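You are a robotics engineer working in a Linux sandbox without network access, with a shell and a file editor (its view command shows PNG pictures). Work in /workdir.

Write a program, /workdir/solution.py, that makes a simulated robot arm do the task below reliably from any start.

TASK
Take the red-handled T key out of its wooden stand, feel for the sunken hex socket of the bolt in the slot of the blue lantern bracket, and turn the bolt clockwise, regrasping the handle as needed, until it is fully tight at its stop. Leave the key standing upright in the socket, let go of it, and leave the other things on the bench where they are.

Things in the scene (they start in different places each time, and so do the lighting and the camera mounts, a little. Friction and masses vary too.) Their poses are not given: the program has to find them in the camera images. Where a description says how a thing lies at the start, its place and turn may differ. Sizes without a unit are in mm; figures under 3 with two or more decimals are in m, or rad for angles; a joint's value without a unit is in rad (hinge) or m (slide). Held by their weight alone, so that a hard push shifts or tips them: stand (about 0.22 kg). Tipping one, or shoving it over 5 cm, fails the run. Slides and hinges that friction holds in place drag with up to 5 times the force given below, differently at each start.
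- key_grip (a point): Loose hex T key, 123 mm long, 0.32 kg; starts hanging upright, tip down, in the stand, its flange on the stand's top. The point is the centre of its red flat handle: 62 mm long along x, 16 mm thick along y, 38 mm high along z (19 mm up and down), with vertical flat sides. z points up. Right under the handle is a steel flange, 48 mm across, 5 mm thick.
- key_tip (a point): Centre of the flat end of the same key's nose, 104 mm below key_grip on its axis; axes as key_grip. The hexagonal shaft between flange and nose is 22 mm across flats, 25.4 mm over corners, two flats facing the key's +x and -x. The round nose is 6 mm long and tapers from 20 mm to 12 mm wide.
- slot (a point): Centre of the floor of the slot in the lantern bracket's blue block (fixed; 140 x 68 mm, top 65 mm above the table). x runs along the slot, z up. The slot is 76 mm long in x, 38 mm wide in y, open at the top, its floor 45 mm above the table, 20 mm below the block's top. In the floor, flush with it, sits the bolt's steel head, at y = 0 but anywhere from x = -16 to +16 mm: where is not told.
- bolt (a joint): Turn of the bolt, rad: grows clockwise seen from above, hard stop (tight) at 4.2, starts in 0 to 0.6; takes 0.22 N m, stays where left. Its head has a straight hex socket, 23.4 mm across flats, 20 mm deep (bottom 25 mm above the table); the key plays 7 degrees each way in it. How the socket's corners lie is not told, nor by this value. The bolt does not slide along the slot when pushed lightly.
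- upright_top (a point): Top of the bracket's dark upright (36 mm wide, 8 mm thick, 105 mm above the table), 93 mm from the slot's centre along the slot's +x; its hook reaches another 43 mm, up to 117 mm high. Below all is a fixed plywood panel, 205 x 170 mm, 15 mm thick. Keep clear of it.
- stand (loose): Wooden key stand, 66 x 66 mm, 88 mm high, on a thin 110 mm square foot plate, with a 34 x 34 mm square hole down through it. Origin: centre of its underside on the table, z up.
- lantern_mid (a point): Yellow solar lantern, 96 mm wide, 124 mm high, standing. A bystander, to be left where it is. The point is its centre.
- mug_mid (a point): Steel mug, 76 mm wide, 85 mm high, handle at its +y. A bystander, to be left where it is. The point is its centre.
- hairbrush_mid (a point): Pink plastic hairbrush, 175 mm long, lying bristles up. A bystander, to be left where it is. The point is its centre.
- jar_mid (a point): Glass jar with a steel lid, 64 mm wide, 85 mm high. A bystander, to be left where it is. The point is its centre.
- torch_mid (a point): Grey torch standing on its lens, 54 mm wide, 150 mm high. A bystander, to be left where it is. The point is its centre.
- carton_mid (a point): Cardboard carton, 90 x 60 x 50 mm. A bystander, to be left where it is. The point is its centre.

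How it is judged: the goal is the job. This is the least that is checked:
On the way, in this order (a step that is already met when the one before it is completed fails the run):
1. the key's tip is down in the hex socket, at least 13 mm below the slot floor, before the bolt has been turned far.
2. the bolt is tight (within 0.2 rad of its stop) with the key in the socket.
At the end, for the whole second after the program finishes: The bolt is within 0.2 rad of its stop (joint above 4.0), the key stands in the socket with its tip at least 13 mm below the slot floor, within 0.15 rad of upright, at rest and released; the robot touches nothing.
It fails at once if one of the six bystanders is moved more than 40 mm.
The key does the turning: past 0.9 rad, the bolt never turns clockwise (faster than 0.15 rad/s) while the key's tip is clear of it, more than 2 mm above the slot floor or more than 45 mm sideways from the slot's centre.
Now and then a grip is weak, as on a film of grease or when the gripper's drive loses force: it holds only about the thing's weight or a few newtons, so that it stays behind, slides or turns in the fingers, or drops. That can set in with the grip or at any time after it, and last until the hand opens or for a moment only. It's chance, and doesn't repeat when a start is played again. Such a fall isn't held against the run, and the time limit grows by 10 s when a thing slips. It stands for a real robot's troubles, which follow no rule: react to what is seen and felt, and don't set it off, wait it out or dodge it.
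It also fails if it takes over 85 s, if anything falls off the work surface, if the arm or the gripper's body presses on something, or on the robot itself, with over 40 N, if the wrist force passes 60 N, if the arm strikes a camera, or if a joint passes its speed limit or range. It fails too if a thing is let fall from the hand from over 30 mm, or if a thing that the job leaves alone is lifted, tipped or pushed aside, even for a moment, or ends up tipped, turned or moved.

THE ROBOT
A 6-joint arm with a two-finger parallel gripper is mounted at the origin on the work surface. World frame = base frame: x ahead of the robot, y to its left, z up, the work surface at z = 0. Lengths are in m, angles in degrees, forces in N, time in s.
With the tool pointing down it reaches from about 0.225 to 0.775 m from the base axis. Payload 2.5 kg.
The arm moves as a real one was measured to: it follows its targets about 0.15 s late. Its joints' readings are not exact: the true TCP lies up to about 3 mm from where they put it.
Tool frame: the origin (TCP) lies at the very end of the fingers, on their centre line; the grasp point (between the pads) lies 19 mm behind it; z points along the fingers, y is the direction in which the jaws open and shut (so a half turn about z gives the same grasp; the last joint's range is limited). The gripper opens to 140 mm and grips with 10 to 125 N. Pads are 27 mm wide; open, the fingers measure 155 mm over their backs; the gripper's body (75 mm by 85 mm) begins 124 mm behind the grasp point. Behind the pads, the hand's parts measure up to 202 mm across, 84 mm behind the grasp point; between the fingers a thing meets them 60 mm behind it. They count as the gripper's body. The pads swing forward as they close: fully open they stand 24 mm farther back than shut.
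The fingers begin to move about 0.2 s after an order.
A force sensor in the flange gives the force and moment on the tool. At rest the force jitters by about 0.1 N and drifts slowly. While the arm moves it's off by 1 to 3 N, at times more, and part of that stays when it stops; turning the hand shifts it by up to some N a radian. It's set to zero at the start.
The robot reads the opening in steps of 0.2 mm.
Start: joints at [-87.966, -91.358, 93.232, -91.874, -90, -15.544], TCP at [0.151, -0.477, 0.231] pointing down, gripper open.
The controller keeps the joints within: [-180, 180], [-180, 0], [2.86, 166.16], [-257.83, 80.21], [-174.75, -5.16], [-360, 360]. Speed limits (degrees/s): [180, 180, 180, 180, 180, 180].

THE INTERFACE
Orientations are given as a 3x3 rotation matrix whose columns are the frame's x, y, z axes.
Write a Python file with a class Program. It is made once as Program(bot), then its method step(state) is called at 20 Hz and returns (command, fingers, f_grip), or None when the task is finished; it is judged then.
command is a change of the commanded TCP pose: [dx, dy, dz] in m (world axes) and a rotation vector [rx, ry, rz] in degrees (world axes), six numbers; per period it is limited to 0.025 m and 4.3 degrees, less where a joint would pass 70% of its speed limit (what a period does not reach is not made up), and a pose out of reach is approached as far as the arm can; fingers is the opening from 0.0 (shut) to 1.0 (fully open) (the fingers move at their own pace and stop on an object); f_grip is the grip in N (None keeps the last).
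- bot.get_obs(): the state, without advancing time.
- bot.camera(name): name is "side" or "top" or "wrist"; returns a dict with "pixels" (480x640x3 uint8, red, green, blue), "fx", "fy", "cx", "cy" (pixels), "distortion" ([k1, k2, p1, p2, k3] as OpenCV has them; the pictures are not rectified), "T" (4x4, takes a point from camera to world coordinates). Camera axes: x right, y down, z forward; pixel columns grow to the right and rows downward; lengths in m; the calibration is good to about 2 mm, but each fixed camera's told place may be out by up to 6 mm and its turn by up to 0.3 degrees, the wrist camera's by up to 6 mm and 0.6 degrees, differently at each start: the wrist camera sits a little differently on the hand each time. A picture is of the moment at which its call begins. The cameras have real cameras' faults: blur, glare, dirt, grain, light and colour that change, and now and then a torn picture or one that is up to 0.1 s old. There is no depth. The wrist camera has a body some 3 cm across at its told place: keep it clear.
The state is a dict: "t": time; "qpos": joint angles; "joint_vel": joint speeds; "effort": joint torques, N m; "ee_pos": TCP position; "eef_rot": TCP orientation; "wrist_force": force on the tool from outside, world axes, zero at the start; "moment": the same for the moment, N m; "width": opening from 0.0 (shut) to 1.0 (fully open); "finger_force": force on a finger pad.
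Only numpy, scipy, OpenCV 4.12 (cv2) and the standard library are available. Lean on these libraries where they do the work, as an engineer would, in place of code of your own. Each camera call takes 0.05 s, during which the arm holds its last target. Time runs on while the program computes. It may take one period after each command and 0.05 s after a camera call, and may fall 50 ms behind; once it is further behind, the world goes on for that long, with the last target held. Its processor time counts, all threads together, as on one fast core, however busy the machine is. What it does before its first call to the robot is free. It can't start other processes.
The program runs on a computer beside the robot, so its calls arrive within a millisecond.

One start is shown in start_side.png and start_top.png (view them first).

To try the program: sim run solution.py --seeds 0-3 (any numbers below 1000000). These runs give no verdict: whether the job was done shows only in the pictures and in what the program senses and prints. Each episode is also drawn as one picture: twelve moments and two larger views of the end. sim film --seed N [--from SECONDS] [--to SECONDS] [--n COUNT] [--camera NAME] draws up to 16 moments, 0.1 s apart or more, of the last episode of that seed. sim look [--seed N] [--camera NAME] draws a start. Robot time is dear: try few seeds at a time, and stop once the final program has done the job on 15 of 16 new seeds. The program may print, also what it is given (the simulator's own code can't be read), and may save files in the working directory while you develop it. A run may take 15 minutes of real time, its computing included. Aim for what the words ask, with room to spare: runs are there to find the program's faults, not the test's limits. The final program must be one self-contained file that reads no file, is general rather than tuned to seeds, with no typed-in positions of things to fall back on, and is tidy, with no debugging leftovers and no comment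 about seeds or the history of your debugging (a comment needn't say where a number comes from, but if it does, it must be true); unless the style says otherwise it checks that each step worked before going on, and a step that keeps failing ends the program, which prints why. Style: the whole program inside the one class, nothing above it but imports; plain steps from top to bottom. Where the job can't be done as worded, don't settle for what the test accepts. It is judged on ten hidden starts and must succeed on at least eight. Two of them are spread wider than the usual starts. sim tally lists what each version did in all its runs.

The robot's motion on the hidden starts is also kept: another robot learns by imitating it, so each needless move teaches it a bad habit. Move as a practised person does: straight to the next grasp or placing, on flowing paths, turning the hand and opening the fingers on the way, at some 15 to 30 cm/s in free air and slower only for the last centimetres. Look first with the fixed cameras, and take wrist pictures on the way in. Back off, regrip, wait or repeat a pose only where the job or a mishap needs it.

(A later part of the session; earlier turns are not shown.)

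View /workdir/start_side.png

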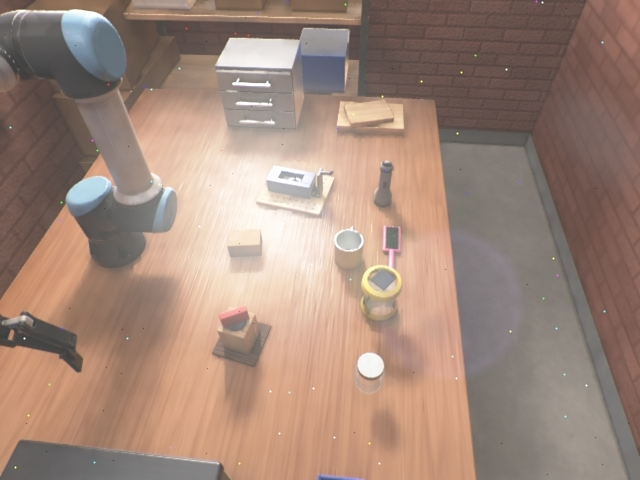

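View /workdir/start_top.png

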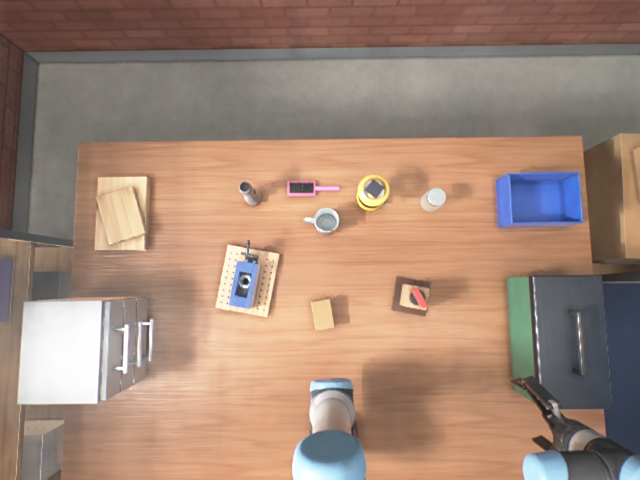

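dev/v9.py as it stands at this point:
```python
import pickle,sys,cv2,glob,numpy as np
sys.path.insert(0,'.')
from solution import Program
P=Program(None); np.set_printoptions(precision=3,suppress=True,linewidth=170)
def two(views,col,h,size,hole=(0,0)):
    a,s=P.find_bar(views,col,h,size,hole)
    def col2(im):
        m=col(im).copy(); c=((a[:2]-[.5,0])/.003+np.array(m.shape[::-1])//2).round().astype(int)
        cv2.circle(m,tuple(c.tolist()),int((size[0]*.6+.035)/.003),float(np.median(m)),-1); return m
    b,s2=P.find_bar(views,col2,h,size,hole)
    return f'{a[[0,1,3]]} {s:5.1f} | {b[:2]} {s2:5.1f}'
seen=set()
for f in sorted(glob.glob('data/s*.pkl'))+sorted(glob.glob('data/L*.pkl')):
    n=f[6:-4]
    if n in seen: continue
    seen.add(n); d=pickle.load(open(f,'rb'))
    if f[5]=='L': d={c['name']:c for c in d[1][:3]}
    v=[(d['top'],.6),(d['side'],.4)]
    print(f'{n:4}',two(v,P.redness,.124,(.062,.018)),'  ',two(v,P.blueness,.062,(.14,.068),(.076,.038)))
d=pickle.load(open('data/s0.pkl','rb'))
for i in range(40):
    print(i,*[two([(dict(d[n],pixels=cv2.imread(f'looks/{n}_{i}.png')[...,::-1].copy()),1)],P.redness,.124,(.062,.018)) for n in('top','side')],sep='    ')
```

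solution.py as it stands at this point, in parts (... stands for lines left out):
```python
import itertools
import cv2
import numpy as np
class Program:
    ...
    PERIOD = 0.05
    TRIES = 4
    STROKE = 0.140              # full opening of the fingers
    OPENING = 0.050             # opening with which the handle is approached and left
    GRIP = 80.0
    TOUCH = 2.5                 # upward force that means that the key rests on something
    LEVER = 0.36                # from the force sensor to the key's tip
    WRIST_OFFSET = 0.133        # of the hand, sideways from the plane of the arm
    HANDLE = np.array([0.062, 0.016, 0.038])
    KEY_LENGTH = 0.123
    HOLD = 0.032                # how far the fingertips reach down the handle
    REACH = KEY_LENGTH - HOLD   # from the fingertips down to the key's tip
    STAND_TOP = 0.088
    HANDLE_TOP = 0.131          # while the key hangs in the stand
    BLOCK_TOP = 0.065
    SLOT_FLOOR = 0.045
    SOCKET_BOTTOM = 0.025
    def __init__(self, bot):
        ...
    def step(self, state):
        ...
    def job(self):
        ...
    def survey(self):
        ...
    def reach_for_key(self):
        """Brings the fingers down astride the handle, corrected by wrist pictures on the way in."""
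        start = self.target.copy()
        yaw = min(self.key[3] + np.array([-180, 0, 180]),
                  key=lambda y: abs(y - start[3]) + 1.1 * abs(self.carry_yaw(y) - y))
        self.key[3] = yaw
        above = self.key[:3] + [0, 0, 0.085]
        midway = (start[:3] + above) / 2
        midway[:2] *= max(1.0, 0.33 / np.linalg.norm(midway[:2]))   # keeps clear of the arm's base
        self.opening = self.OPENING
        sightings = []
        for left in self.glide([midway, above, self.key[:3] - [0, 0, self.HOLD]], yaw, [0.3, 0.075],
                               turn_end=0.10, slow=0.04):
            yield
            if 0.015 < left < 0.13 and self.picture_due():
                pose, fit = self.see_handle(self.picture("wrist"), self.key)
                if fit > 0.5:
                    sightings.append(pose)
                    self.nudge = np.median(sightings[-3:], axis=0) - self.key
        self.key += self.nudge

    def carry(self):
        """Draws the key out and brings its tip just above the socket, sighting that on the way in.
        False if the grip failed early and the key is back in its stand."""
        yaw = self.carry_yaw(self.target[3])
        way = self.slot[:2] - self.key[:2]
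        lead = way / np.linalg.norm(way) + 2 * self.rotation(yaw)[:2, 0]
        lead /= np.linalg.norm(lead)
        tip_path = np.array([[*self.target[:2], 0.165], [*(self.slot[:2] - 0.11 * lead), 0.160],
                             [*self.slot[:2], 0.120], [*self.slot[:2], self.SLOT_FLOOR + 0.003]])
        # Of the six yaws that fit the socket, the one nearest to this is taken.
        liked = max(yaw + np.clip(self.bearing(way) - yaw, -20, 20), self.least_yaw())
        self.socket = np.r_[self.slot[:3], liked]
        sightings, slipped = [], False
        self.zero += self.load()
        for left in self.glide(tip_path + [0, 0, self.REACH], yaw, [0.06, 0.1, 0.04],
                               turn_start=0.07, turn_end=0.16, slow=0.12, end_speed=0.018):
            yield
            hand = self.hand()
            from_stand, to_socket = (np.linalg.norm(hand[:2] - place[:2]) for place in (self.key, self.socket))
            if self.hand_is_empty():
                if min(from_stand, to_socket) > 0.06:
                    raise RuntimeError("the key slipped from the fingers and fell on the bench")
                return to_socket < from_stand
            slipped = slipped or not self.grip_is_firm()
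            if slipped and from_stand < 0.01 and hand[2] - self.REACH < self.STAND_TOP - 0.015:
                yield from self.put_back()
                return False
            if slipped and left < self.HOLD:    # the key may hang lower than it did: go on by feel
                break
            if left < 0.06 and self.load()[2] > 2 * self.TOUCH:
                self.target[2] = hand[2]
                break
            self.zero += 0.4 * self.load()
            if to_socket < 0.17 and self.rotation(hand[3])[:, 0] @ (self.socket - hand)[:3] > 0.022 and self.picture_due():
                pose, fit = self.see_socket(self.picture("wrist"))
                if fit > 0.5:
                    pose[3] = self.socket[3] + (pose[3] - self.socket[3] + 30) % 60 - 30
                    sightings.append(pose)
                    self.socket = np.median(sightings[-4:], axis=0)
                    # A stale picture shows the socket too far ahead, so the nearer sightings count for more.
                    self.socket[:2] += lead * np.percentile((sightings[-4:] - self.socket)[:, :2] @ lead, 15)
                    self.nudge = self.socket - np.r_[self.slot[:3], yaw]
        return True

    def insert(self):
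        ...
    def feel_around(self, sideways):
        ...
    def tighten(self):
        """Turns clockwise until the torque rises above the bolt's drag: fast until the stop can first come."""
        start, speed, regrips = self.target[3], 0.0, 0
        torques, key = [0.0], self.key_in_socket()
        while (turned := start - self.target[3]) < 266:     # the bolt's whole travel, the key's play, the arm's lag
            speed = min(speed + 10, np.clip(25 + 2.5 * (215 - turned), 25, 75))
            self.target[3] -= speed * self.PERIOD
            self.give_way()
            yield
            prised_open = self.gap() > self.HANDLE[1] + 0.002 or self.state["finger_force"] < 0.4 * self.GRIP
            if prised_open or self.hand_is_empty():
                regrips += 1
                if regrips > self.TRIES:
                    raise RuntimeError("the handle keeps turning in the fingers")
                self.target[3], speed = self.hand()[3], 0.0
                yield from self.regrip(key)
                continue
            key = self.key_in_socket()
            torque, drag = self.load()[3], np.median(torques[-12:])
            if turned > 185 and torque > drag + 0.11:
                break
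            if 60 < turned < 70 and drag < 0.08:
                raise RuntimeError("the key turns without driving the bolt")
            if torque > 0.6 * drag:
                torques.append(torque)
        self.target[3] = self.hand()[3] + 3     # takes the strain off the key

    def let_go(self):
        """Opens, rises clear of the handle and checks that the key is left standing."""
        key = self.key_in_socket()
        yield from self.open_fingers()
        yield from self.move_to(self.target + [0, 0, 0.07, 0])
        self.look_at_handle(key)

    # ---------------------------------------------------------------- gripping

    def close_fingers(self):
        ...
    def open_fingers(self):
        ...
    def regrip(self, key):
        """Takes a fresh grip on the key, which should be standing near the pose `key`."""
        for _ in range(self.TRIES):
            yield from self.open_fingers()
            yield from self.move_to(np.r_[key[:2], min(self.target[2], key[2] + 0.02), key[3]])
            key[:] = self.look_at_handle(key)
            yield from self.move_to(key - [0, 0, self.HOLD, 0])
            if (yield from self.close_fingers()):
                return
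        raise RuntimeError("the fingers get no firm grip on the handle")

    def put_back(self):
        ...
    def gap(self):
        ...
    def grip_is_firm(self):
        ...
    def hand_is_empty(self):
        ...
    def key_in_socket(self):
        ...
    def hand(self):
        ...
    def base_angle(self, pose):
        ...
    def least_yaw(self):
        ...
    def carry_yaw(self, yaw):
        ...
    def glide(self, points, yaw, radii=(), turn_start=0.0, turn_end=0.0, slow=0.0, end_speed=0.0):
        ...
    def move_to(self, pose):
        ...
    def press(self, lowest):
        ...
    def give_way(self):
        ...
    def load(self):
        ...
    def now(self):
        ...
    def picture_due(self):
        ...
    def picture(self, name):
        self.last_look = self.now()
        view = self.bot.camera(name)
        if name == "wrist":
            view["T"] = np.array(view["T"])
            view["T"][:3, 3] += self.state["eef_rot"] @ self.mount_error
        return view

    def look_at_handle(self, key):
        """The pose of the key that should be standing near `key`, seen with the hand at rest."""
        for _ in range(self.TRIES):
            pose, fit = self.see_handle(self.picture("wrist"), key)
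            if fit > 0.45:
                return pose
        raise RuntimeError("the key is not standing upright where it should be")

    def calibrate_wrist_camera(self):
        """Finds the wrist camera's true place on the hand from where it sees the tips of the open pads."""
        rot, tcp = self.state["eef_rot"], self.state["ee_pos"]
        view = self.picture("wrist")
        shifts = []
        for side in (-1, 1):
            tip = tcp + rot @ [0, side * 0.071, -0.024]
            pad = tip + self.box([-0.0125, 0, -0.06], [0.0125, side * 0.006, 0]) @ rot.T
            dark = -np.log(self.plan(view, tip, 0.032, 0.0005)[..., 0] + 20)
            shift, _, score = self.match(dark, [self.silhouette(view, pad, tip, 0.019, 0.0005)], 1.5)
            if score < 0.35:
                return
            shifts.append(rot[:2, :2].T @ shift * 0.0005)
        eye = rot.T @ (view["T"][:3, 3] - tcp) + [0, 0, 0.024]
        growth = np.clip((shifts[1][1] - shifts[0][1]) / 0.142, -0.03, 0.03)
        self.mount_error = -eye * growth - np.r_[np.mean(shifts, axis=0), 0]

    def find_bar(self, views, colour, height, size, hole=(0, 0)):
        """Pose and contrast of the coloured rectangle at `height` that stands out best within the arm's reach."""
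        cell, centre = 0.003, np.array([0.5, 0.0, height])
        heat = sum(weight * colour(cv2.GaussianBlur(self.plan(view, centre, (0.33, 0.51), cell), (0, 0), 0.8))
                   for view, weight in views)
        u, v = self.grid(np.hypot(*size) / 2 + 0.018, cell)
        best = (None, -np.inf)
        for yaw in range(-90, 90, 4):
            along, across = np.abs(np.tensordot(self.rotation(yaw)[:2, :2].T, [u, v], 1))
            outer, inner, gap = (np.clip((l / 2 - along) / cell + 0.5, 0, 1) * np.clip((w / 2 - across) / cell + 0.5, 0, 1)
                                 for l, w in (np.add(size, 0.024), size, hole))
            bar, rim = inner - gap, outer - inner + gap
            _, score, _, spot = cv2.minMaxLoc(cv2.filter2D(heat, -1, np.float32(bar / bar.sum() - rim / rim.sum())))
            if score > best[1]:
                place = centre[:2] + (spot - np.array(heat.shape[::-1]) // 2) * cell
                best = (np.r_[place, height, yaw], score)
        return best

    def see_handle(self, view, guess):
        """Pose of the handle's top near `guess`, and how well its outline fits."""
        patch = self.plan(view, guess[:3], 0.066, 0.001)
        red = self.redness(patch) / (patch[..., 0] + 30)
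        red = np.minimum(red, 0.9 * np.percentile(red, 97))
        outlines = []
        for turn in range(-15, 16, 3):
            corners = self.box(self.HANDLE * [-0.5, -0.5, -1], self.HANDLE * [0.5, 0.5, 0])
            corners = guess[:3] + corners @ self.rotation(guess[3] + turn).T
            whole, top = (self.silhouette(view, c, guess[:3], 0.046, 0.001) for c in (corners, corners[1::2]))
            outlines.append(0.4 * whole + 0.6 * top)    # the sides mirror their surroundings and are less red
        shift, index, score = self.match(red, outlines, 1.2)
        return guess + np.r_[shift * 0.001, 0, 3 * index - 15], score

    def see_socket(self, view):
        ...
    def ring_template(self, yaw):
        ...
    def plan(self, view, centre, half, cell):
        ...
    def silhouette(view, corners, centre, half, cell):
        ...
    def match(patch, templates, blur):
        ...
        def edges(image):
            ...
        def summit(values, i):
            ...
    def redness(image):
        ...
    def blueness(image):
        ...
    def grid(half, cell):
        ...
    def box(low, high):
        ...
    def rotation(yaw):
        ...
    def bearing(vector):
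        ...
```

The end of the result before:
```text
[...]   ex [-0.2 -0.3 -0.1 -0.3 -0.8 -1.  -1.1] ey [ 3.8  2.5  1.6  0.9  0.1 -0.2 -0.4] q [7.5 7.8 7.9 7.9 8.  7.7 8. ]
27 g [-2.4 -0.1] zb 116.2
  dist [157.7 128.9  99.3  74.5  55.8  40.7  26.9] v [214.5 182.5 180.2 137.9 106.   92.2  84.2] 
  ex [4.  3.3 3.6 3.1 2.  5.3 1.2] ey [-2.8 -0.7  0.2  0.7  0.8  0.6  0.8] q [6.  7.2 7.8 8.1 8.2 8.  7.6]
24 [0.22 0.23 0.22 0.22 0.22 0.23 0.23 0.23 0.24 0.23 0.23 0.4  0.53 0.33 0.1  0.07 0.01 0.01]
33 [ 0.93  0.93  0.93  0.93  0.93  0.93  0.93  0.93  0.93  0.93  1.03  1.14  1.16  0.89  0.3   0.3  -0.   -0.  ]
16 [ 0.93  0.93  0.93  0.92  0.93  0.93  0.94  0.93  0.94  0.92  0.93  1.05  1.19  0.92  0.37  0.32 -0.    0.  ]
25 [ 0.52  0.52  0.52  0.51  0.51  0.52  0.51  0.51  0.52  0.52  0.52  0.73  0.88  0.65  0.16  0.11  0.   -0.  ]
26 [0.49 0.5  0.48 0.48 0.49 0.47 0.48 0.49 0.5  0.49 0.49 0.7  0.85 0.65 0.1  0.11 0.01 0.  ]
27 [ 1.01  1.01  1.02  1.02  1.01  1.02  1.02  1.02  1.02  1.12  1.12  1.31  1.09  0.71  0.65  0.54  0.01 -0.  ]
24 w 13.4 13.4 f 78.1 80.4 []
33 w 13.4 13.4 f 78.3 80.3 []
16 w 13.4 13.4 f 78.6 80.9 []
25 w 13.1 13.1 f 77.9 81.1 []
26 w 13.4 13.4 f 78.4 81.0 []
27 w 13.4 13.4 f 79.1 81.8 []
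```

```bash
cd /workdir; python - <<'E'
s=open('solution.py').read()
def rep(a,b):
    global s
    assert s.count(a)==1,a
    s=s.replace(a,b)
rep('''            if turned > 185 and torque > drag + 0.11:
                break
''','''            if turned > 185 and torque > drag + 0.11:
                print(f"The bolt met its stop after {turned:.0f} degrees (drag {drag:.2f} N m).")
                break
''')
rep('''                torques.append(torque)
''','''                torques.append(torque)
        else:
            print("No stop was felt, but the bolt has been driven through its whole travel.")
''')
rep('''        self.look_at_handle(key)

''','''        self.look_at_handle(key)
        print("The key is left standing in the socket.")

''')
rep('''should be standing near the pose `key`."""
''','''should be standing near the pose `key`; corrects that pose."""
        print("The grip failed: gripping the key anew.")
''')
rep('''        above = self.key[:3] + [0, 0, 0.085]''','''        above = self.key[:3] + [0, 0, 0.085]''')
rep('''        yaw = min(self.key[3] + np.array([-180, 0, 180]),
''','''        # The handle can be gripped either way round: take the way that needs the least turning in all.
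        yaw = min(self.key[3] + np.array([-180, 0, 180]),
''')
rep('''        lead = way / np''','''        # The last stretch runs about along the hand's x, where the held key does not hide the socket.
        lead = way / np''')
rep('''            self.zero += 0.4 * self.load()
            if to_socket < 0.17 and self.rotation(hand[3])[:, 0] @ (self.socket - hand)[:3] > 0.022 and self.picture_due():
                pose, fit = self.see_socket(self.picture("wrist"))
                if fit > 0.5:
                    pose[3] = self.socket[3] + (pose[3] - self.socket[3] + 30) % 60 - 30
                    sightings.append(pose)
                    self.socket = np.median(sightings[-4:], axis=0)
                    # A stale picture shows the socket too far ahead, so the nearer sightings count for more.
                    self.socket[:2] += lead * np.percentile((sightings[-4:] - self.socket)[:, :2] @ lead, 15)
                    self.nudge = self.socket - np.r_[self.slot[:3], yaw]
        return True
''','''            self.zero += 0.4 * self.load()      # the force sensor's zero follows its drift
            ahead = self.rotation(hand[3])[:, 0] @ (self.socket - hand)[:3]
            if to_socket < 0.17 and ahead > 0.022 and self.picture_due():
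                self.sight_socket(sightings, lead)
                if sightings:
                    self.nudge = self.socket - np.r_[self.slot[:3], yaw]
        return True
''')
rep('''    def look_at_handle(self, key):''','''    def sight_socket(self, sightings, heading):
        """Takes a wrist picture while moving along `heading` and brings self.socket up to date."""
        pose, fit = self.see_socket(self.picture("wrist"))
        if fit > 0.5:
            pose[3] = self.socket[3] + (pose[3] - self.socket[3] + 30) % 60 - 30
            sightings.append(pose)
            recent = np.array(sightings[-4:])
            self.socket = np.median(recent, axis=0)
            # A stale picture shows the socket too far ahead, so the nearer sightings count for more.
            self.socket[:2] += heading * np.percentile((recent - self.socket)[:, :2] @ heading, 15)

    def look_at_handle(self, key):''')
rep('''from where it sees the tips of the open pads."""''','''from where it sees the tips of the open pads.
        If they cannot be made out, the told place stands and the feeling has more to do."""''')
rep('''            outer, inner, gap = (np.clip((l / 2 - along) / cell + 0.5, 0, 1) * np.clip((w / 2 - across) / cell + 0.5, 0, 1)
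                                 for l, w in (np.add(size, 0.024), size, hole))
''','''            outer, inner, gap = (np.clip(np.minimum(length / 2 - along, width / 2 - across) / cell + 0.5, 0, 1)
                                 for length, width in (np.add(size, 0.024), size, hole))
''')
rep('''        outlines = []
        for turn in range(-15, 16, 3):
            corners = self.box(self.HANDLE * [-0.5, -0.5, -1], self.HANDLE * [0.5, 0.5, 0])
            corners = guess[:3] + corners @''','''        handle = self.box(self.HANDLE * [-0.5, -0.5, -1], self.HANDLE * [0.5, 0.5, 0])
        outlines = []
        for turn in range(-15, 16, 3):
            corners = guess[:3] + handle @''')
open('solution.py','w').write(s)
E
cat solution.py; awk 'length>120' solution.py; python dev/v9.py | head -17
```

```text
import itertools

import cv2
import numpy as np


class Program:
    """Takes the T key from its stand, seats it in the bolt, turns the bolt tight and lets go.

    A pose is (x, y, z, yaw) in m and degrees; the hand always points down. The key's pose is that of its
    handle's top. The steps are generators in which every bare `yield` lets one control period pass;
    they steer the robot by setting self.target and self.opening.
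    """

    PERIOD = 0.05
    TRIES = 4
    STROKE = 0.140              # full opening of the fingers
    OPENING = 0.050             # opening with which the handle is approached and left
    GRIP = 80.0
    TOUCH = 2.5                 # upward force that means that the key rests on something
    LEVER = 0.36                # from the force sensor to the key's tip
    WRIST_OFFSET = 0.133        # of the hand, sideways from the plane of the arm
    HANDLE = np.array([0.062, 0.016, 0.038])
    KEY_LENGTH = 0.123
    HOLD = 0.032                # how far the fingertips reach down the handle
    REACH = KEY_LENGTH - HOLD   # from the fingertips down to the key's tip
    STAND_TOP = 0.088
    HANDLE_TOP = 0.131          # while the key hangs in the stand
    BLOCK_TOP = 0.065
    SLOT_FLOOR = 0.045
    SOCKET_BOTTOM = 0.025

    def __init__(self, bot):
        cv2.setNumThreads(1)
        self.bot = bot
        self.rings = [self.ring_template(yaw) for yaw in range(0, 60, 5)]
        self.mount_error = np.zeros(3)
        self.zero = np.zeros(4)
        self.opening = self.STROKE
        self.last_look = 0.0
        self.sent = None
        self.script = self.job()

    def step(self, state):
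        self.state = state
        if self.sent is None:
            self.sent = np.r_[state["ee_pos"], self.bearing(state["eef_rot"][:, 0])]
            self.target = self.sent.copy()
        try:
            next(self.script)
        except StopIteration:
            return None
        except RuntimeError as why:
            print(f"Giving up: {why}.")
            return None
        # The change stays within the controller's limits, so that self.sent is what the arm is really told.
        change = self.target - self.sent
        change[:3] *= 0.018 / max(0.018, np.linalg.norm(change[:3]))
        swing = self.base_angle(self.sent + change) - self.base_angle(self.sent)
        change[3] = np.clip(change[3], max(-4.2, swing - 6), min(4.2, swing + 6))
        self.sent += change
        return [*change[:3], 0.0, 0.0, change[3]], self.opening / self.STROKE, self.GRIP

    # ---------------------------------------------------------------- the job

    def job(self):
        self.calibrate_wrist_camera()
        self.survey()

        yield from self.reach_for_key()
        if not (yield from self.close_fingers()):
            yield from self.regrip(self.key)

        for _ in range(self.TRIES):
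            if (yield from self.carry()):
                break
            yield from self.regrip(self.key)
        else:
            raise RuntimeError("the key keeps slipping back into its stand")

        for _ in range(self.TRIES):
            if (yield from self.insert()):
                break
            yield from self.regrip(self.key_in_socket())
        else:
            raise RuntimeError("the key does not reach the bottom of the socket")

        yield from self.tighten()
        yield from self.let_go()

    def survey(self):
        """Finds the key and the slot with the fixed cameras."""
        for _ in range(self.TRIES):
            views = [(self.picture("top"), 0.6), (self.picture("side"), 0.4)]
            self.key, red = self.find_bar(views, self.redness, self.HANDLE_TOP - 0.007, (0.062, 0.018))
            self.slot, blue = self.find_bar(views, self.blueness, self.BLOCK_TOP - 0.003,
                                            (0.140, 0.068), hole=(0.076, 0.038))
            if red > 10 and blue > 15:
                self.key[2], self.slot[2] = self.HANDLE_TOP, self.SLOT_FLOOR
                return
        raise RuntimeError("the fixed cameras do not show both the red handle and the blue block")

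    def reach_for_key(self):
        """Brings the fingers down astride the handle, corrected by wrist pictures on the way in."""
        start = self.target.copy()
        # The handle can be gripped either way round: take the way that needs the least turning in all.
        yaw = min(self.key[3] + np.array([-180, 0, 180]),
                  key=lambda y: abs(y - start[3]) + 1.1 * abs(self.carry_yaw(y) - y))
        self.key[3] = yaw
        above = self.key[:3] + [0, 0, 0.085]
        midway = (start[:3] + above) / 2
        midway[:2] *= max(1.0, 0.33 / np.linalg.norm(midway[:2]))   # keeps clear of the arm's base
        self.opening = self.OPENING
        sightings = []
        for left in self.glide([midway, above, self.key[:3] - [0, 0, self.HOLD]], yaw, [0.3, 0.075],
                               turn_end=0.10, slow=0.04):
            yield
            if 0.015 < left < 0.13 and self.picture_due():
                pose, fit = self.see_handle(self.picture("wrist"), self.key)
                if fit > 0.5:
                    sightings.append(pose)
                    self.nudge = np.median(sightings[-3:], axis=0) - self.key
        self.key += self.nudge

    def carry(self):
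        """Draws the key out and brings its tip just above the socket, sighting that on the way in.
        False if the grip failed early and the key is back in its stand."""
        yaw = self.carry_yaw(self.target[3])
        way = self.slot[:2] - self.key[:2]
        # The last stretch runs about along the hand's x, where the held key does not hide the socket.
        lead = way / np.linalg.norm(way) + 2 * self.rotation(yaw)[:2, 0]
        lead /= np.linalg.norm(lead)
        tip_path = np.array([[*self.target[:2], 0.165], [*(self.slot[:2] - 0.11 * lead), 0.160],
                             [*self.slot[:2], 0.120], [*self.slot[:2], self.SLOT_FLOOR + 0.003]])
        # Of the six yaws that fit the socket, the one nearest to this is taken.
        liked = max(yaw + np.clip(self.bearing(way) - yaw, -20, 20), self.least_yaw())
        self.socket = np.r_[self.slot[:3], liked]
        sightings, slipped = [], False
        self.zero += self.load()
        for left in self.glide(tip_path + [0, 0, self.REACH], yaw, [0.06, 0.1, 0.04],
                               turn_start=0.07, turn_end=0.16, slow=0.12, end_speed=0.018):
            yield
            hand = self.hand()
            from_stand, to_socket = (np.linalg.norm(hand[:2] - place[:2]) for place in (self.key, self.socket))
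            if self.hand_is_empty():
                if min(from_stand, to_socket) > 0.06:
                    raise RuntimeError("the key slipped from the fingers and fell on the bench")
                return to_socket < from_stand
            slipped = slipped or not self.grip_is_firm()
            if slipped and from_stand < 0.01 and hand[2] - self.REACH < self.STAND_TOP - 0.015:
                yield from self.put_back()
                return False
            if slipped and left < self.HOLD:    # the key may hang lower than it did: go on by feel
                break
            if left < 0.06 and self.load()[2] > 2 * self.TOUCH:
                self.target[2] = hand[2]
                break
            self.zero += 0.4 * self.load()      # the force sensor's zero follows its drift
            ahead = self.rotation(hand[3])[:, 0] @ (self.socket - hand)[:3]
            if to_socket < 0.17 and ahead > 0.022 and self.picture_due():
                self.sight_socket(sightings, lead)
                if sightings:
                    self.nudge = self.socket - np.r_[self.slot[:3], yaw]
        return True

    def insert(self):
        """Feels the key down to the bottom of the socket. False if it has to be gripped anew there."""
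        for _ in range(2 * self.TRIES):
            sideways = yield from self.press(self.SOCKET_BOTTOM + self.REACH - 0.008)
            if self.hand_is_empty():
                return False
            if self.hand()[2] - self.REACH < self.SOCKET_BOTTOM + 0.004:
                self.target[2] = self.hand()[2] + 0.0007
                return True
            if not (yield from self.feel_around(sideways)):
                return False
        raise RuntimeError("the key keeps catching on its way into the socket")

    def feel_around(self, sideways):
        """Slides the resting key about under light pressure until it sinks (True), or until it turns out
        to be in the socket already or to have left the fingers (False).

        It follows the push that the nose's taper gave it, then makes a small circle. If that is not enough
        the circle pulses, the hand twists to and fro, and a key that is still high sweeps along the slot.
        """
        level, along = self.hand()[2], self.rotation(self.slot[3])[:2, 0]
        high = level - self.REACH > self.SLOT_FLOOR - 0.003
        t, sweep, heading, offset = 0.0, 0.0, 1, np.zeros(4)
        for _ in range(round(20 / self.PERIOD)):
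            load = self.load()
            if self.hand_is_empty() or abs(load[3]) > 0.15:
                self.target = self.hand()
                return False
            if self.hand()[2] < level - 0.001:
                return True
            self.give_way()
            if load[2] < self.TOUCH:
                self.target[2] -= 0.012 * self.PERIOD
                self.target[:2] += 0.4 * (self.hand() - self.target)[:2]
            else:
                t += self.PERIOD
                late = max(t - 1.2, 0)
                if high and late:
                    if heading * sweep > 0.022 or heading * load[:2] @ along < -4:
                        heading = -heading
                    sweep += heading * 0.012 * self.PERIOD
                radius = min(0.008 * t, 0.0024) * abs(np.cos(3 * late))
                spot = radius * self.rotation(self.bearing(sideways) + 470 * max(t - 0.3, 0))[:2, 0]
                twist = -34 * np.arcsin(np.sin(0.55 * late)) / (np.pi / 2)
                before, offset = offset, np.r_[spot + sweep * along, 0, twist]
                self.target += offset - before
                self.target[2] = self.hand()[2] - 0.0001
            yield
        raise RuntimeError("the socket is not to be felt")

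    def tighten(self):
        """Turns clockwise until the torque rises above the bolt's drag: fast until the stop can first come."""
        start, speed, regrips = self.target[3], 0.0, 0
        torques, key = [0.0], self.key_in_socket()
        while (turned := start - self.target[3]) < 266:     # the bolt's whole travel, the key's play, the arm's lag
            speed = min(speed + 10, np.clip(25 + 2.5 * (215 - turned), 25, 75))
            self.target[3] -= speed * self.PERIOD
            self.give_way()
            yield
            prised_open = self.gap() > self.HANDLE[1] + 0.002 or self.state["finger_force"] < 0.4 * self.GRIP
            if prised_open or self.hand_is_empty():
                regrips += 1
                if regrips > self.TRIES:
                    raise RuntimeError("the handle keeps turning in the fingers")
                self.target[3], speed = self.hand()[3], 0.0
                yield from self.regrip(key)
                continue
            key = self.key_in_socket()
            torque, drag = self.load()[3], np.median(torques[-12:])
            if turned > 185 and torque > drag + 0.11:
                print(f"The bolt met its stop after {turned:.0f} degrees (drag {drag:.2f} N m).")
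                break
            if 60 < turned < 70 and drag < 0.08:
                raise RuntimeError("the key turns without driving the bolt")
            if torque > 0.6 * drag:
                torques.append(torque)
        else:
            print("No stop was felt, but the bolt has been driven through its whole travel.")
        self.target[3] = self.hand()[3] + 3     # takes the strain off the key

    def let_go(self):
        """Opens, rises clear of the handle and checks that the key is left standing."""
        key = self.key_in_socket()
        yield from self.open_fingers()
        yield from self.move_to(self.target + [0, 0, 0.07, 0])
        self.look_at_handle(key)
        print("The key is left standing in the socket.")

    # ---------------------------------------------------------------- gripping

    def close_fingers(self):
        """True once the handle is held firmly."""
        self.opening = 0.0
        for _ in range(14):
            yield
            if self.grip_is_firm():
                return True
        return False

    def open_fingers(self):
        self.opening = self.OPENING
        for _ in range(20):
            yield
            if self.gap() > 0.03:
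                return
        raise RuntimeError("the fingers do not open")

    def regrip(self, key):
        """Takes a fresh grip on the key, which should be standing near the pose `key`; corrects that pose."""
        print("The grip failed: gripping the key anew.")
        for _ in range(self.TRIES):
            yield from self.open_fingers()
            yield from self.move_to(np.r_[key[:2], min(self.target[2], key[2] + 0.02), key[3]])
            key[:] = self.look_at_handle(key)
            yield from self.move_to(key - [0, 0, self.HOLD, 0])
            if (yield from self.close_fingers()):
                return
        raise RuntimeError("the fingers get no firm grip on the handle")

    def put_back(self):
        """Lowers the half-drawn key until it hangs in the stand again."""
        yield from self.move_to(np.r_[self.key[:2], min(self.target[2], self.key[2]), self.key[3]])
        self.zero += self.load()
        yield from self.press(self.key[2] - self.HOLD)

    def gap(self):
        return self.state["width"] * self.STROKE

    def grip_is_firm(self):
        return 0.010 < self.gap() < self.HANDLE[1] and self.state["finger_force"] > 0.93 * self.GRIP

    def hand_is_empty(self):
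        return self.gap() < 0.008

    def key_in_socket(self):
        hand = self.hand()
        return np.r_[hand[:2], self.SOCKET_BOTTOM + self.KEY_LENGTH, hand[3]]

    # ---------------------------------------------------------------- moving and feeling

    def hand(self):
        """The measured pose, its yaw counted on like the commanded one."""
        yaw = self.bearing(self.state["eef_rot"][:, 0])
        return np.r_[self.state["ee_pos"], self.sent[3] + (yaw - self.sent[3] + 180) % 360 - 180]

    def base_angle(self, pose):
        """The first joint's angle with the hand at `pose`; the last joint's is this less the yaw."""
        return self.bearing(pose) - np.degrees(np.arcsin(self.WRIST_OFFSET / np.hypot(*pose[:2])))

    def least_yaw(self):
        """The least yaw over the slot that leaves the last joint room for finding the hex and the whole turn."""
        return self.base_angle(self.slot) - 30

    def carry_yaw(self, yaw):
        """The yaw nearest to `yaw` at which the wrist camera leads on the way to the slot."""
        heading = self.bearing(self.slot - self.key)
        return max(np.clip(yaw, heading - 45, heading + 45), self.least_yaw())

    def glide(self, points, yaw, radii=(), turn_start=0.0, turn_end=0.0, slow=0.0, end_speed=0.0):
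        """Leads the target through `points`, corners rounded by `radii`, and yields the length still to go.

        The hand turns to `yaw`, beginning `turn_start` along the path and done `turn_end` before its end.
        The last `slow` of the path is taken at 10 cm/s at most.
        Meanwhile the caller may set self.nudge, a correction of the pose, which is blended in.
        """
        points = np.vstack([self.target[:3], points])
        curve, u = [points[0]], np.linspace(0, 1, 40)[:, None]
        for corner, after, radius in zip(points[1:], points[2:], radii):
            a, b = (corner + (end - corner) * min(share, radius / np.linalg.norm(end - corner))
                    for end, share in ((curve[-1], 0.99), (after, 0.7)))
            curve.extend((1 - u) ** 2 * a + 2 * u * (1 - u) * corner + u ** 2 * b)
        curve = np.vstack([curve, points[-1]])
        arc = np.r_[0, np.cumsum(np.linalg.norm(np.diff(curve, axis=0), axis=1) + 1e-6)]
        s, ds = np.linspace(0, arc[-1], 200, retstep=True)
        share = np.clip((s - turn_start) / (s[-1] - turn_start - turn_end), 0, 1)
        share = (share + share ** 2 * (3 - 2 * share)) / 2
        poses = np.column_stack([np.interp(s, arc, axis) for axis in curve.T]
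                                + [self.target[3] + (yaw - self.target[3]) * share])

        left = s[-1] - s
        speed = np.minimum(np.clip(0.10 + 1.8 * (left - slow), 0.10, 0.27), 0.03 + 2.5 * left)
        speed = np.minimum(speed, 75 / (np.abs(np.gradient(poses[:, 3], ds)) + 1e-9))    # 75 degrees/s
        speed[0], speed[-1] = 0.0, end_speed
        speed = np.sqrt(np.min(speed ** 2 + 2 * 0.6 * np.abs(s[:, None] - s), axis=1))    # 0.6 m/s^2
        times = self.now() + np.r_[0, np.cumsum(2 * ds / (speed[1:] + speed[:-1]))]

        self.nudge, blended, rate = np.zeros((3, 4))
        most = np.array([0.002, 0.002, 0.002, 2.2])
        while True:
            t = self.now() + self.PERIOD
            rate += 0.6 * (np.clip(0.35 * (self.nudge - blended), -most, most) - rate)
            blended += rate
            self.target = np.array([np.interp(t, times, axis) for axis in poses.T]) + blended
            yield np.interp(t, times, left)
            if t >= times[-1] and np.all(np.abs(self.nudge - blended) < most / 4):
                self.target = poses[-1] + self.nudge
                return

    def move_to(self, pose):
        """Moves straight to `pose` and lets the arm catch up."""
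        for _ in self.glide([pose[:3]], pose[3]):
            yield
        for _ in range(3):
            yield

    def press(self, lowest):
        """Sinks slowly until the key rests on something; returns the sideways force felt just before."""
        sideways = np.zeros(2)
        while self.load()[2] < self.TOUCH and self.target[2] > lowest and not self.hand_is_empty():
            sideways = self.load()[:2]
            self.target[2] -= 0.018 * self.PERIOD
            self.give_way()
            yield
        self.target[2] = self.hand()[2]
        return sideways

    def give_way(self):
        """Yields to sideways force, so that the socket centres the hand."""
        force = self.load()[:2]
        size = np.linalg.norm(force)
        if size > 0.5:
            self.target[:2] += force / size * min(0.0014 * (size - 0.5), 0.012) * self.PERIOD

    def load(self):
        """Force on the key's tip and torque about the vertical. The sideways force is taken from the moments,
        which drift far less than the force readings do when the hand turns."""
        moment = self.state["moment"]
        return np.array([-moment[1] / self.LEVER, moment[0] / self.LEVER,
                         self.state["wrist_force"][2], moment[2]]) - self.zero

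    def now(self):
        return self.bot.get_obs()["t"]

    # ---------------------------------------------------------------- seeing

    def picture_due(self):
        return self.now() - self.last_look > 0.14

    def picture(self, name):
        self.last_look = self.now()
        view = self.bot.camera(name)
        if name == "wrist":
            view["T"] = np.array(view["T"])
            view["T"][:3, 3] += self.state["eef_rot"] @ self.mount_error
        return view

    def sight_socket(self, sightings, heading):
        """Takes a wrist picture while moving along `heading` and brings self.socket up to date."""
        pose, fit = self.see_socket(self.picture("wrist"))
        if fit > 0.5:
            pose[3] = self.socket[3] + (pose[3] - self.socket[3] + 30) % 60 - 30
            sightings.append(pose)
            recent = np.array(sightings[-4:])
            self.socket = np.median(recent, axis=0)
            # A stale picture shows the socket too far ahead, so the nearer sightings count for more.
            self.socket[:2] += heading * np.percentile((recent - self.socket)[:, :2] @ heading, 15)

    def look_at_handle(self, key):
        """The pose of the key that should be standing near `key`, seen with the hand at rest."""
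        for _ in range(self.TRIES):
            pose, fit = self.see_handle(self.picture("wrist"), key)
            if fit > 0.45:
                return pose
        raise RuntimeError("the key is not standing upright where it should be")

    def calibrate_wrist_camera(self):
        """Finds the wrist camera's true place on the hand from where it sees the tips of the open pads.
        If they cannot be made out, the told place stands and the feeling has more to do."""
        rot, tcp = self.state["eef_rot"], self.state["ee_pos"]
        view = self.picture("wrist")
        shifts = []
        for side in (-1, 1):
            tip = tcp + rot @ [0, side * 0.071, -0.024]
            pad = tip + self.box([-0.0125, 0, -0.06], [0.0125, side * 0.006, 0]) @ rot.T
            dark = -np.log(self.plan(view, tip, 0.032, 0.0005)[..., 0] + 20)
            shift, _, score = self.match(dark, [self.silhouette(view, pad, tip, 0.019, 0.0005)], 1.5)
            if score < 0.35:
                return
            shifts.append(rot[:2, :2].T @ shift * 0.0005)
        eye = rot.T @ (view["T"][:3, 3] - tcp) + [0, 0, 0.024]
        growth = np.clip((shifts[1][1] - shifts[0][1]) / 0.142, -0.03, 0.03)
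        self.mount_error = -eye * growth - np.r_[np.mean(shifts, axis=0), 0]

    def find_bar(self, views, colour, height, size, hole=(0, 0)):
        """Pose and contrast of the coloured rectangle at `height` that stands out best within the arm's reach."""
        cell, centre = 0.003, np.array([0.5, 0.0, height])
        heat = sum(weight * colour(cv2.GaussianBlur(self.plan(view, centre, (0.33, 0.51), cell), (0, 0), 0.8))
                   for view, weight in views)
        u, v = self.grid(np.hypot(*size) / 2 + 0.018, cell)
        best = (None, -np.inf)
        for yaw in range(-90, 90, 4):
            along, across = np.abs(np.tensordot(self.rotation(yaw)[:2, :2].T, [u, v], 1))
            outer, inner, gap = (np.clip(np.minimum(length / 2 - along, width / 2 - across) / cell + 0.5, 0, 1)
                                 for length, width in (np.add(size, 0.024), size, hole))
            bar, rim = inner - gap, outer - inner + gap
            _, score, _, spot = cv2.minMaxLoc(cv2.filter2D(heat, -1, np.float32(bar / bar.sum() - rim / rim.sum())))
            if score > best[1]:
                place = centre[:2] + (spot - np.array(heat.shape[::-1]) // 2) * cell
                best = (np.r_[place, height, yaw], score)
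        return best

    def see_handle(self, view, guess):
        """Pose of the handle's top near `guess`, and how well its outline fits."""
        patch = self.plan(view, guess[:3], 0.066, 0.001)
        red = self.redness(patch) / (patch[..., 0] + 30)
        red = np.minimum(red, 0.9 * np.percentile(red, 97))
        handle = self.box(self.HANDLE * [-0.5, -0.5, -1], self.HANDLE * [0.5, 0.5, 0])
        outlines = []
        for turn in range(-15, 16, 3):
            corners = guess[:3] + handle @ self.rotation(guess[3] + turn).T
            whole, top = (self.silhouette(view, c, guess[:3], 0.046, 0.001) for c in (corners, corners[1::2]))
            outlines.append(0.4 * whole + 0.6 * top)    # the sides mirror their surroundings and are less red
        shift, index, score = self.match(red, outlines, 1.2)
        return guess + np.r_[shift * 0.001, 0, 3 * index - 15], score

    def see_socket(self, view):
        """Pose of the socket (its yaw is that of a flat's normal), and how well the bolt's head fits."""
        bright = self.plan(view, self.slot[:3], 0.054, 0.00075)[..., 0]     # in red light the block is dark
        shift, index, score = self.match(bright, self.rings, 2.2)
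        return np.r_[self.slot[:2] + shift * 0.00075, self.SLOT_FLOOR, 5 * index], score

    def ring_template(self, yaw):
        """The bolt's head from above: a bright hexagonal ring round the dark socket."""
        x, y = self.grid(0.024, 0.00075)
        radius = np.max([x * np.cos(a) + y * np.sin(a) for a in np.radians(yaw + np.arange(0, 360, 60))], axis=0)
        socket, head = (np.clip((radius - flats / 2) / 0.00075 + 0.5, 0, 1) for flats in (0.0228, 0.0394))
        return np.float32(socket - 0.6 * head)

    def plan(self, view, centre, half, cell):
        """The picture redrawn on the horizontal plane through `centre`: columns along x, rows along y."""
        x, y = self.grid(half, cell)
        rays = (np.dstack([x, y, 0 * x]) + centre - view["T"][:3, 3]) @ view["T"][:3, :3]
        x, y = np.float32(rays[..., 0] / rays[..., 2]), np.float32(rays[..., 1] / rays[..., 2])
        k1, k2, p1, p2, k3 = view["distortion"]
        r2 = np.minimum(x * x + y * y, 1.5)
        gain = 1 + r2 * (k1 + r2 * (k2 + r2 * k3))
        column = view["fx"] * (x * gain + 2 * p1 * x * y + p2 * (r2 + 2 * x * x)) + view["cx"]
        row = view["fy"] * (y * gain + 2 * p2 * x * y + p1 * (r2 + 2 * y * y)) + view["cy"]
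        return np.float32(cv2.remap(view["pixels"], np.float32(column), np.float32(row), cv2.INTER_LINEAR,
                                    borderMode=cv2.BORDER_REPLICATE))

    @staticmethod
    def silhouette(view, corners, centre, half, cell):
        """How a convex body would show in plan(view, centre, half, cell)."""
        eye, n = view["T"][:3, 3], round(half / cell)
        rays = corners - eye
        spots = (eye + rays * (centre[2] - eye[2]) / rays[:, 2:] - centre)[:, :2] / cell + n
        fine = np.zeros((8 * n + 4, 8 * n + 4), np.float32)
        cv2.fillConvexPoly(fine, cv2.convexHull(np.int32(np.round((4 * spots + 1.5) * 16))), 1, shift=4)
        return cv2.resize(fine, (2 * n + 1, 2 * n + 1), interpolation=cv2.INTER_AREA)

    @staticmethod
    def match(patch, templates, blur):
        """Matches edges: returns the shift from the patch's centre in cells, the template's index and the score."""
        def edges(image):
            return cv2.GaussianBlur(image, (0, 0), blur) - cv2.GaussianBlur(image, (0, 0), 2.5 * blur)

        def summit(values, i):
            low, top, high = np.take(values, [i - 1, i, i + 1], mode="wrap")
            return i + 0.5 * (high - low) / max(2 * top - low - high, 1e-9)

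        patch = edges(patch)
        scores = np.array([cv2.matchTemplate(patch, edges(t), cv2.TM_CCOEFF_NORMED) for t in templates])
        k, row, column = np.unravel_index(scores.argmax(), scores.shape)
        shift = np.array([summit(scores[k, row], column), summit(scores[k, :, column], row)]) - scores.shape[1] // 2
        return shift, summit(scores.max(axis=(1, 2)), k), scores.max()

    @staticmethod
    def redness(image):
        """High for the handle, low for the orange bench and for pink."""
        r, g, b = cv2.split(image)
        return np.maximum(r - g - 1.3 * np.maximum(g - b, 0) - 2 * np.maximum(b - g, 0), 0)

    @staticmethod
    def blueness(image):
        return image[..., 2] - image[..., 0]

    @staticmethod
    def grid(half, cell):
        nx, ny = np.round(np.broadcast_to(half, 2) / cell)
        return np.meshgrid(np.arange(-nx, nx + 1) * cell, np.arange(-ny, ny + 1) * cell)

    @staticmethod
    def box(low, high):
        return np.array(list(itertools.product(*zip(low, high))))

    @staticmethod
    def rotation(yaw):
        return cv2.Rodrigues(np.radians([0.0, 0.0, yaw]))[0]

    @staticmethod
    def bearing(vector):
        return np.degrees(np.arctan2(vector[1], vector[0]))
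0    [ 0.407  0.345 70.   ]  51.8 | [0.746 0.021]  16.0    [  0.428  -0.153 -22.   ]  70.1 | [0.698 0.036]  21.7
1    [  0.545  -0.24  -10.   ]  58.3 | [0.566 0.51 ]  10.5    [ 0.41   0.099 22.   ]  69.9 | [0.713 0.051]  25.1
11   [  0.437   0.306 -30.   ]  29.1 | [ 0.707 -0.036]   9.5    [  0.401  -0.264 -22.   ]  64.7 | [ 0.752 -0.234]  17.0
18   [ 0.365 -0.306  6.   ]  62.8 | [0.758 0.087]   9.5    [  0.578   0.189 -18.   ]  49.4 | [ 0.734 -0.039]  16.6
2    [  0.497   0.177 -62.   ]  61.5 | [0.773 0.018]  29.4    [  0.56   -0.159 -18.   ]  67.3 | [ 0.83  -0.093]  21.2
22   [ 0.461 -0.315 22.   ]  65.7 | [0.728 0.027]  14.8    [0.473 0.354 6.   ]  67.6 | [0.71  0.048]  25.4
32   [ 0.56  -0.243 42.   ]  60.9 | [ 0.692 -0.021]  14.7    [ 0.494  0.381 -6.   ]  44.2 | [ 0.566 -0.258]  14.1
37   [  0.611  -0.192 -34.   ]  68.3 | [0.8   0.033]  15.1    [ 0.527  0.102 10.   ]  61.5 | [ 0.638 -0.003]  19.6
39   [  0.434  -0.165 -50.   ]  50.6 | [0.74  0.012]  15.0    [  0.545   0.252 -10.   ]  55.6 | [ 0.83  -0.288]  18.1
9    [  0.533  -0.294 -30.   ]  58.3 | [0.743 0.012]  14.4    [ 0.431  0.318 14.   ]  60.2 | [ 0.83  -0.105]  19.9
10   [ 0.5    0.159 30.   ]  59.1 | [0.794 0.06 ]  15.0    [  0.422  -0.309 -18.   ]  68.6 | [0.83  0.126]  27.2
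12   [  0.509  -0.162 -54.   ]  72.1 | [0.752 0.066]  15.2    [  0.563   0.147 -14.   ]  74.1 | [0.83  0.111]  26.1
13   [  0.569  -0.168 -42.   ]  62.9 | [0.74  0.045]  13.9    [  0.392   0.276 -10.   ]  61.1 | [ 0.74  -0.087]  17.8
14   [ 0.551 -0.186 58.   ]  70.1 | [0.737 0.075]  15.5    [ 0.572  0.21  18.   ]  59.7 | [ 0.83  -0.138]  21.5
15   [0.371 0.252 2.   ]  69.2 | [ 0.722 -0.003]  19.2    [  0.611  -0.123 -22.   ]  70.8 | [0.704 0.075]  21.1
16   [ 0.455 -0.336 10.   ]  72.1 | [0.761 0.006]  17.9    [ 0.545  0.171 -6.   ]  84.0 | [0.83  0.096]  27.1
17   [  0.479   0.222 -14.   ]  44.5 | [0.683 0.075]  14.1    [ 0.5   -0.168 -6.   ]  66.8 | [0.686 0.024]  21.9
Exception ignored on flushing sys.stdout:
BrokenPipeError: [Errno 32] Broken pipe
```

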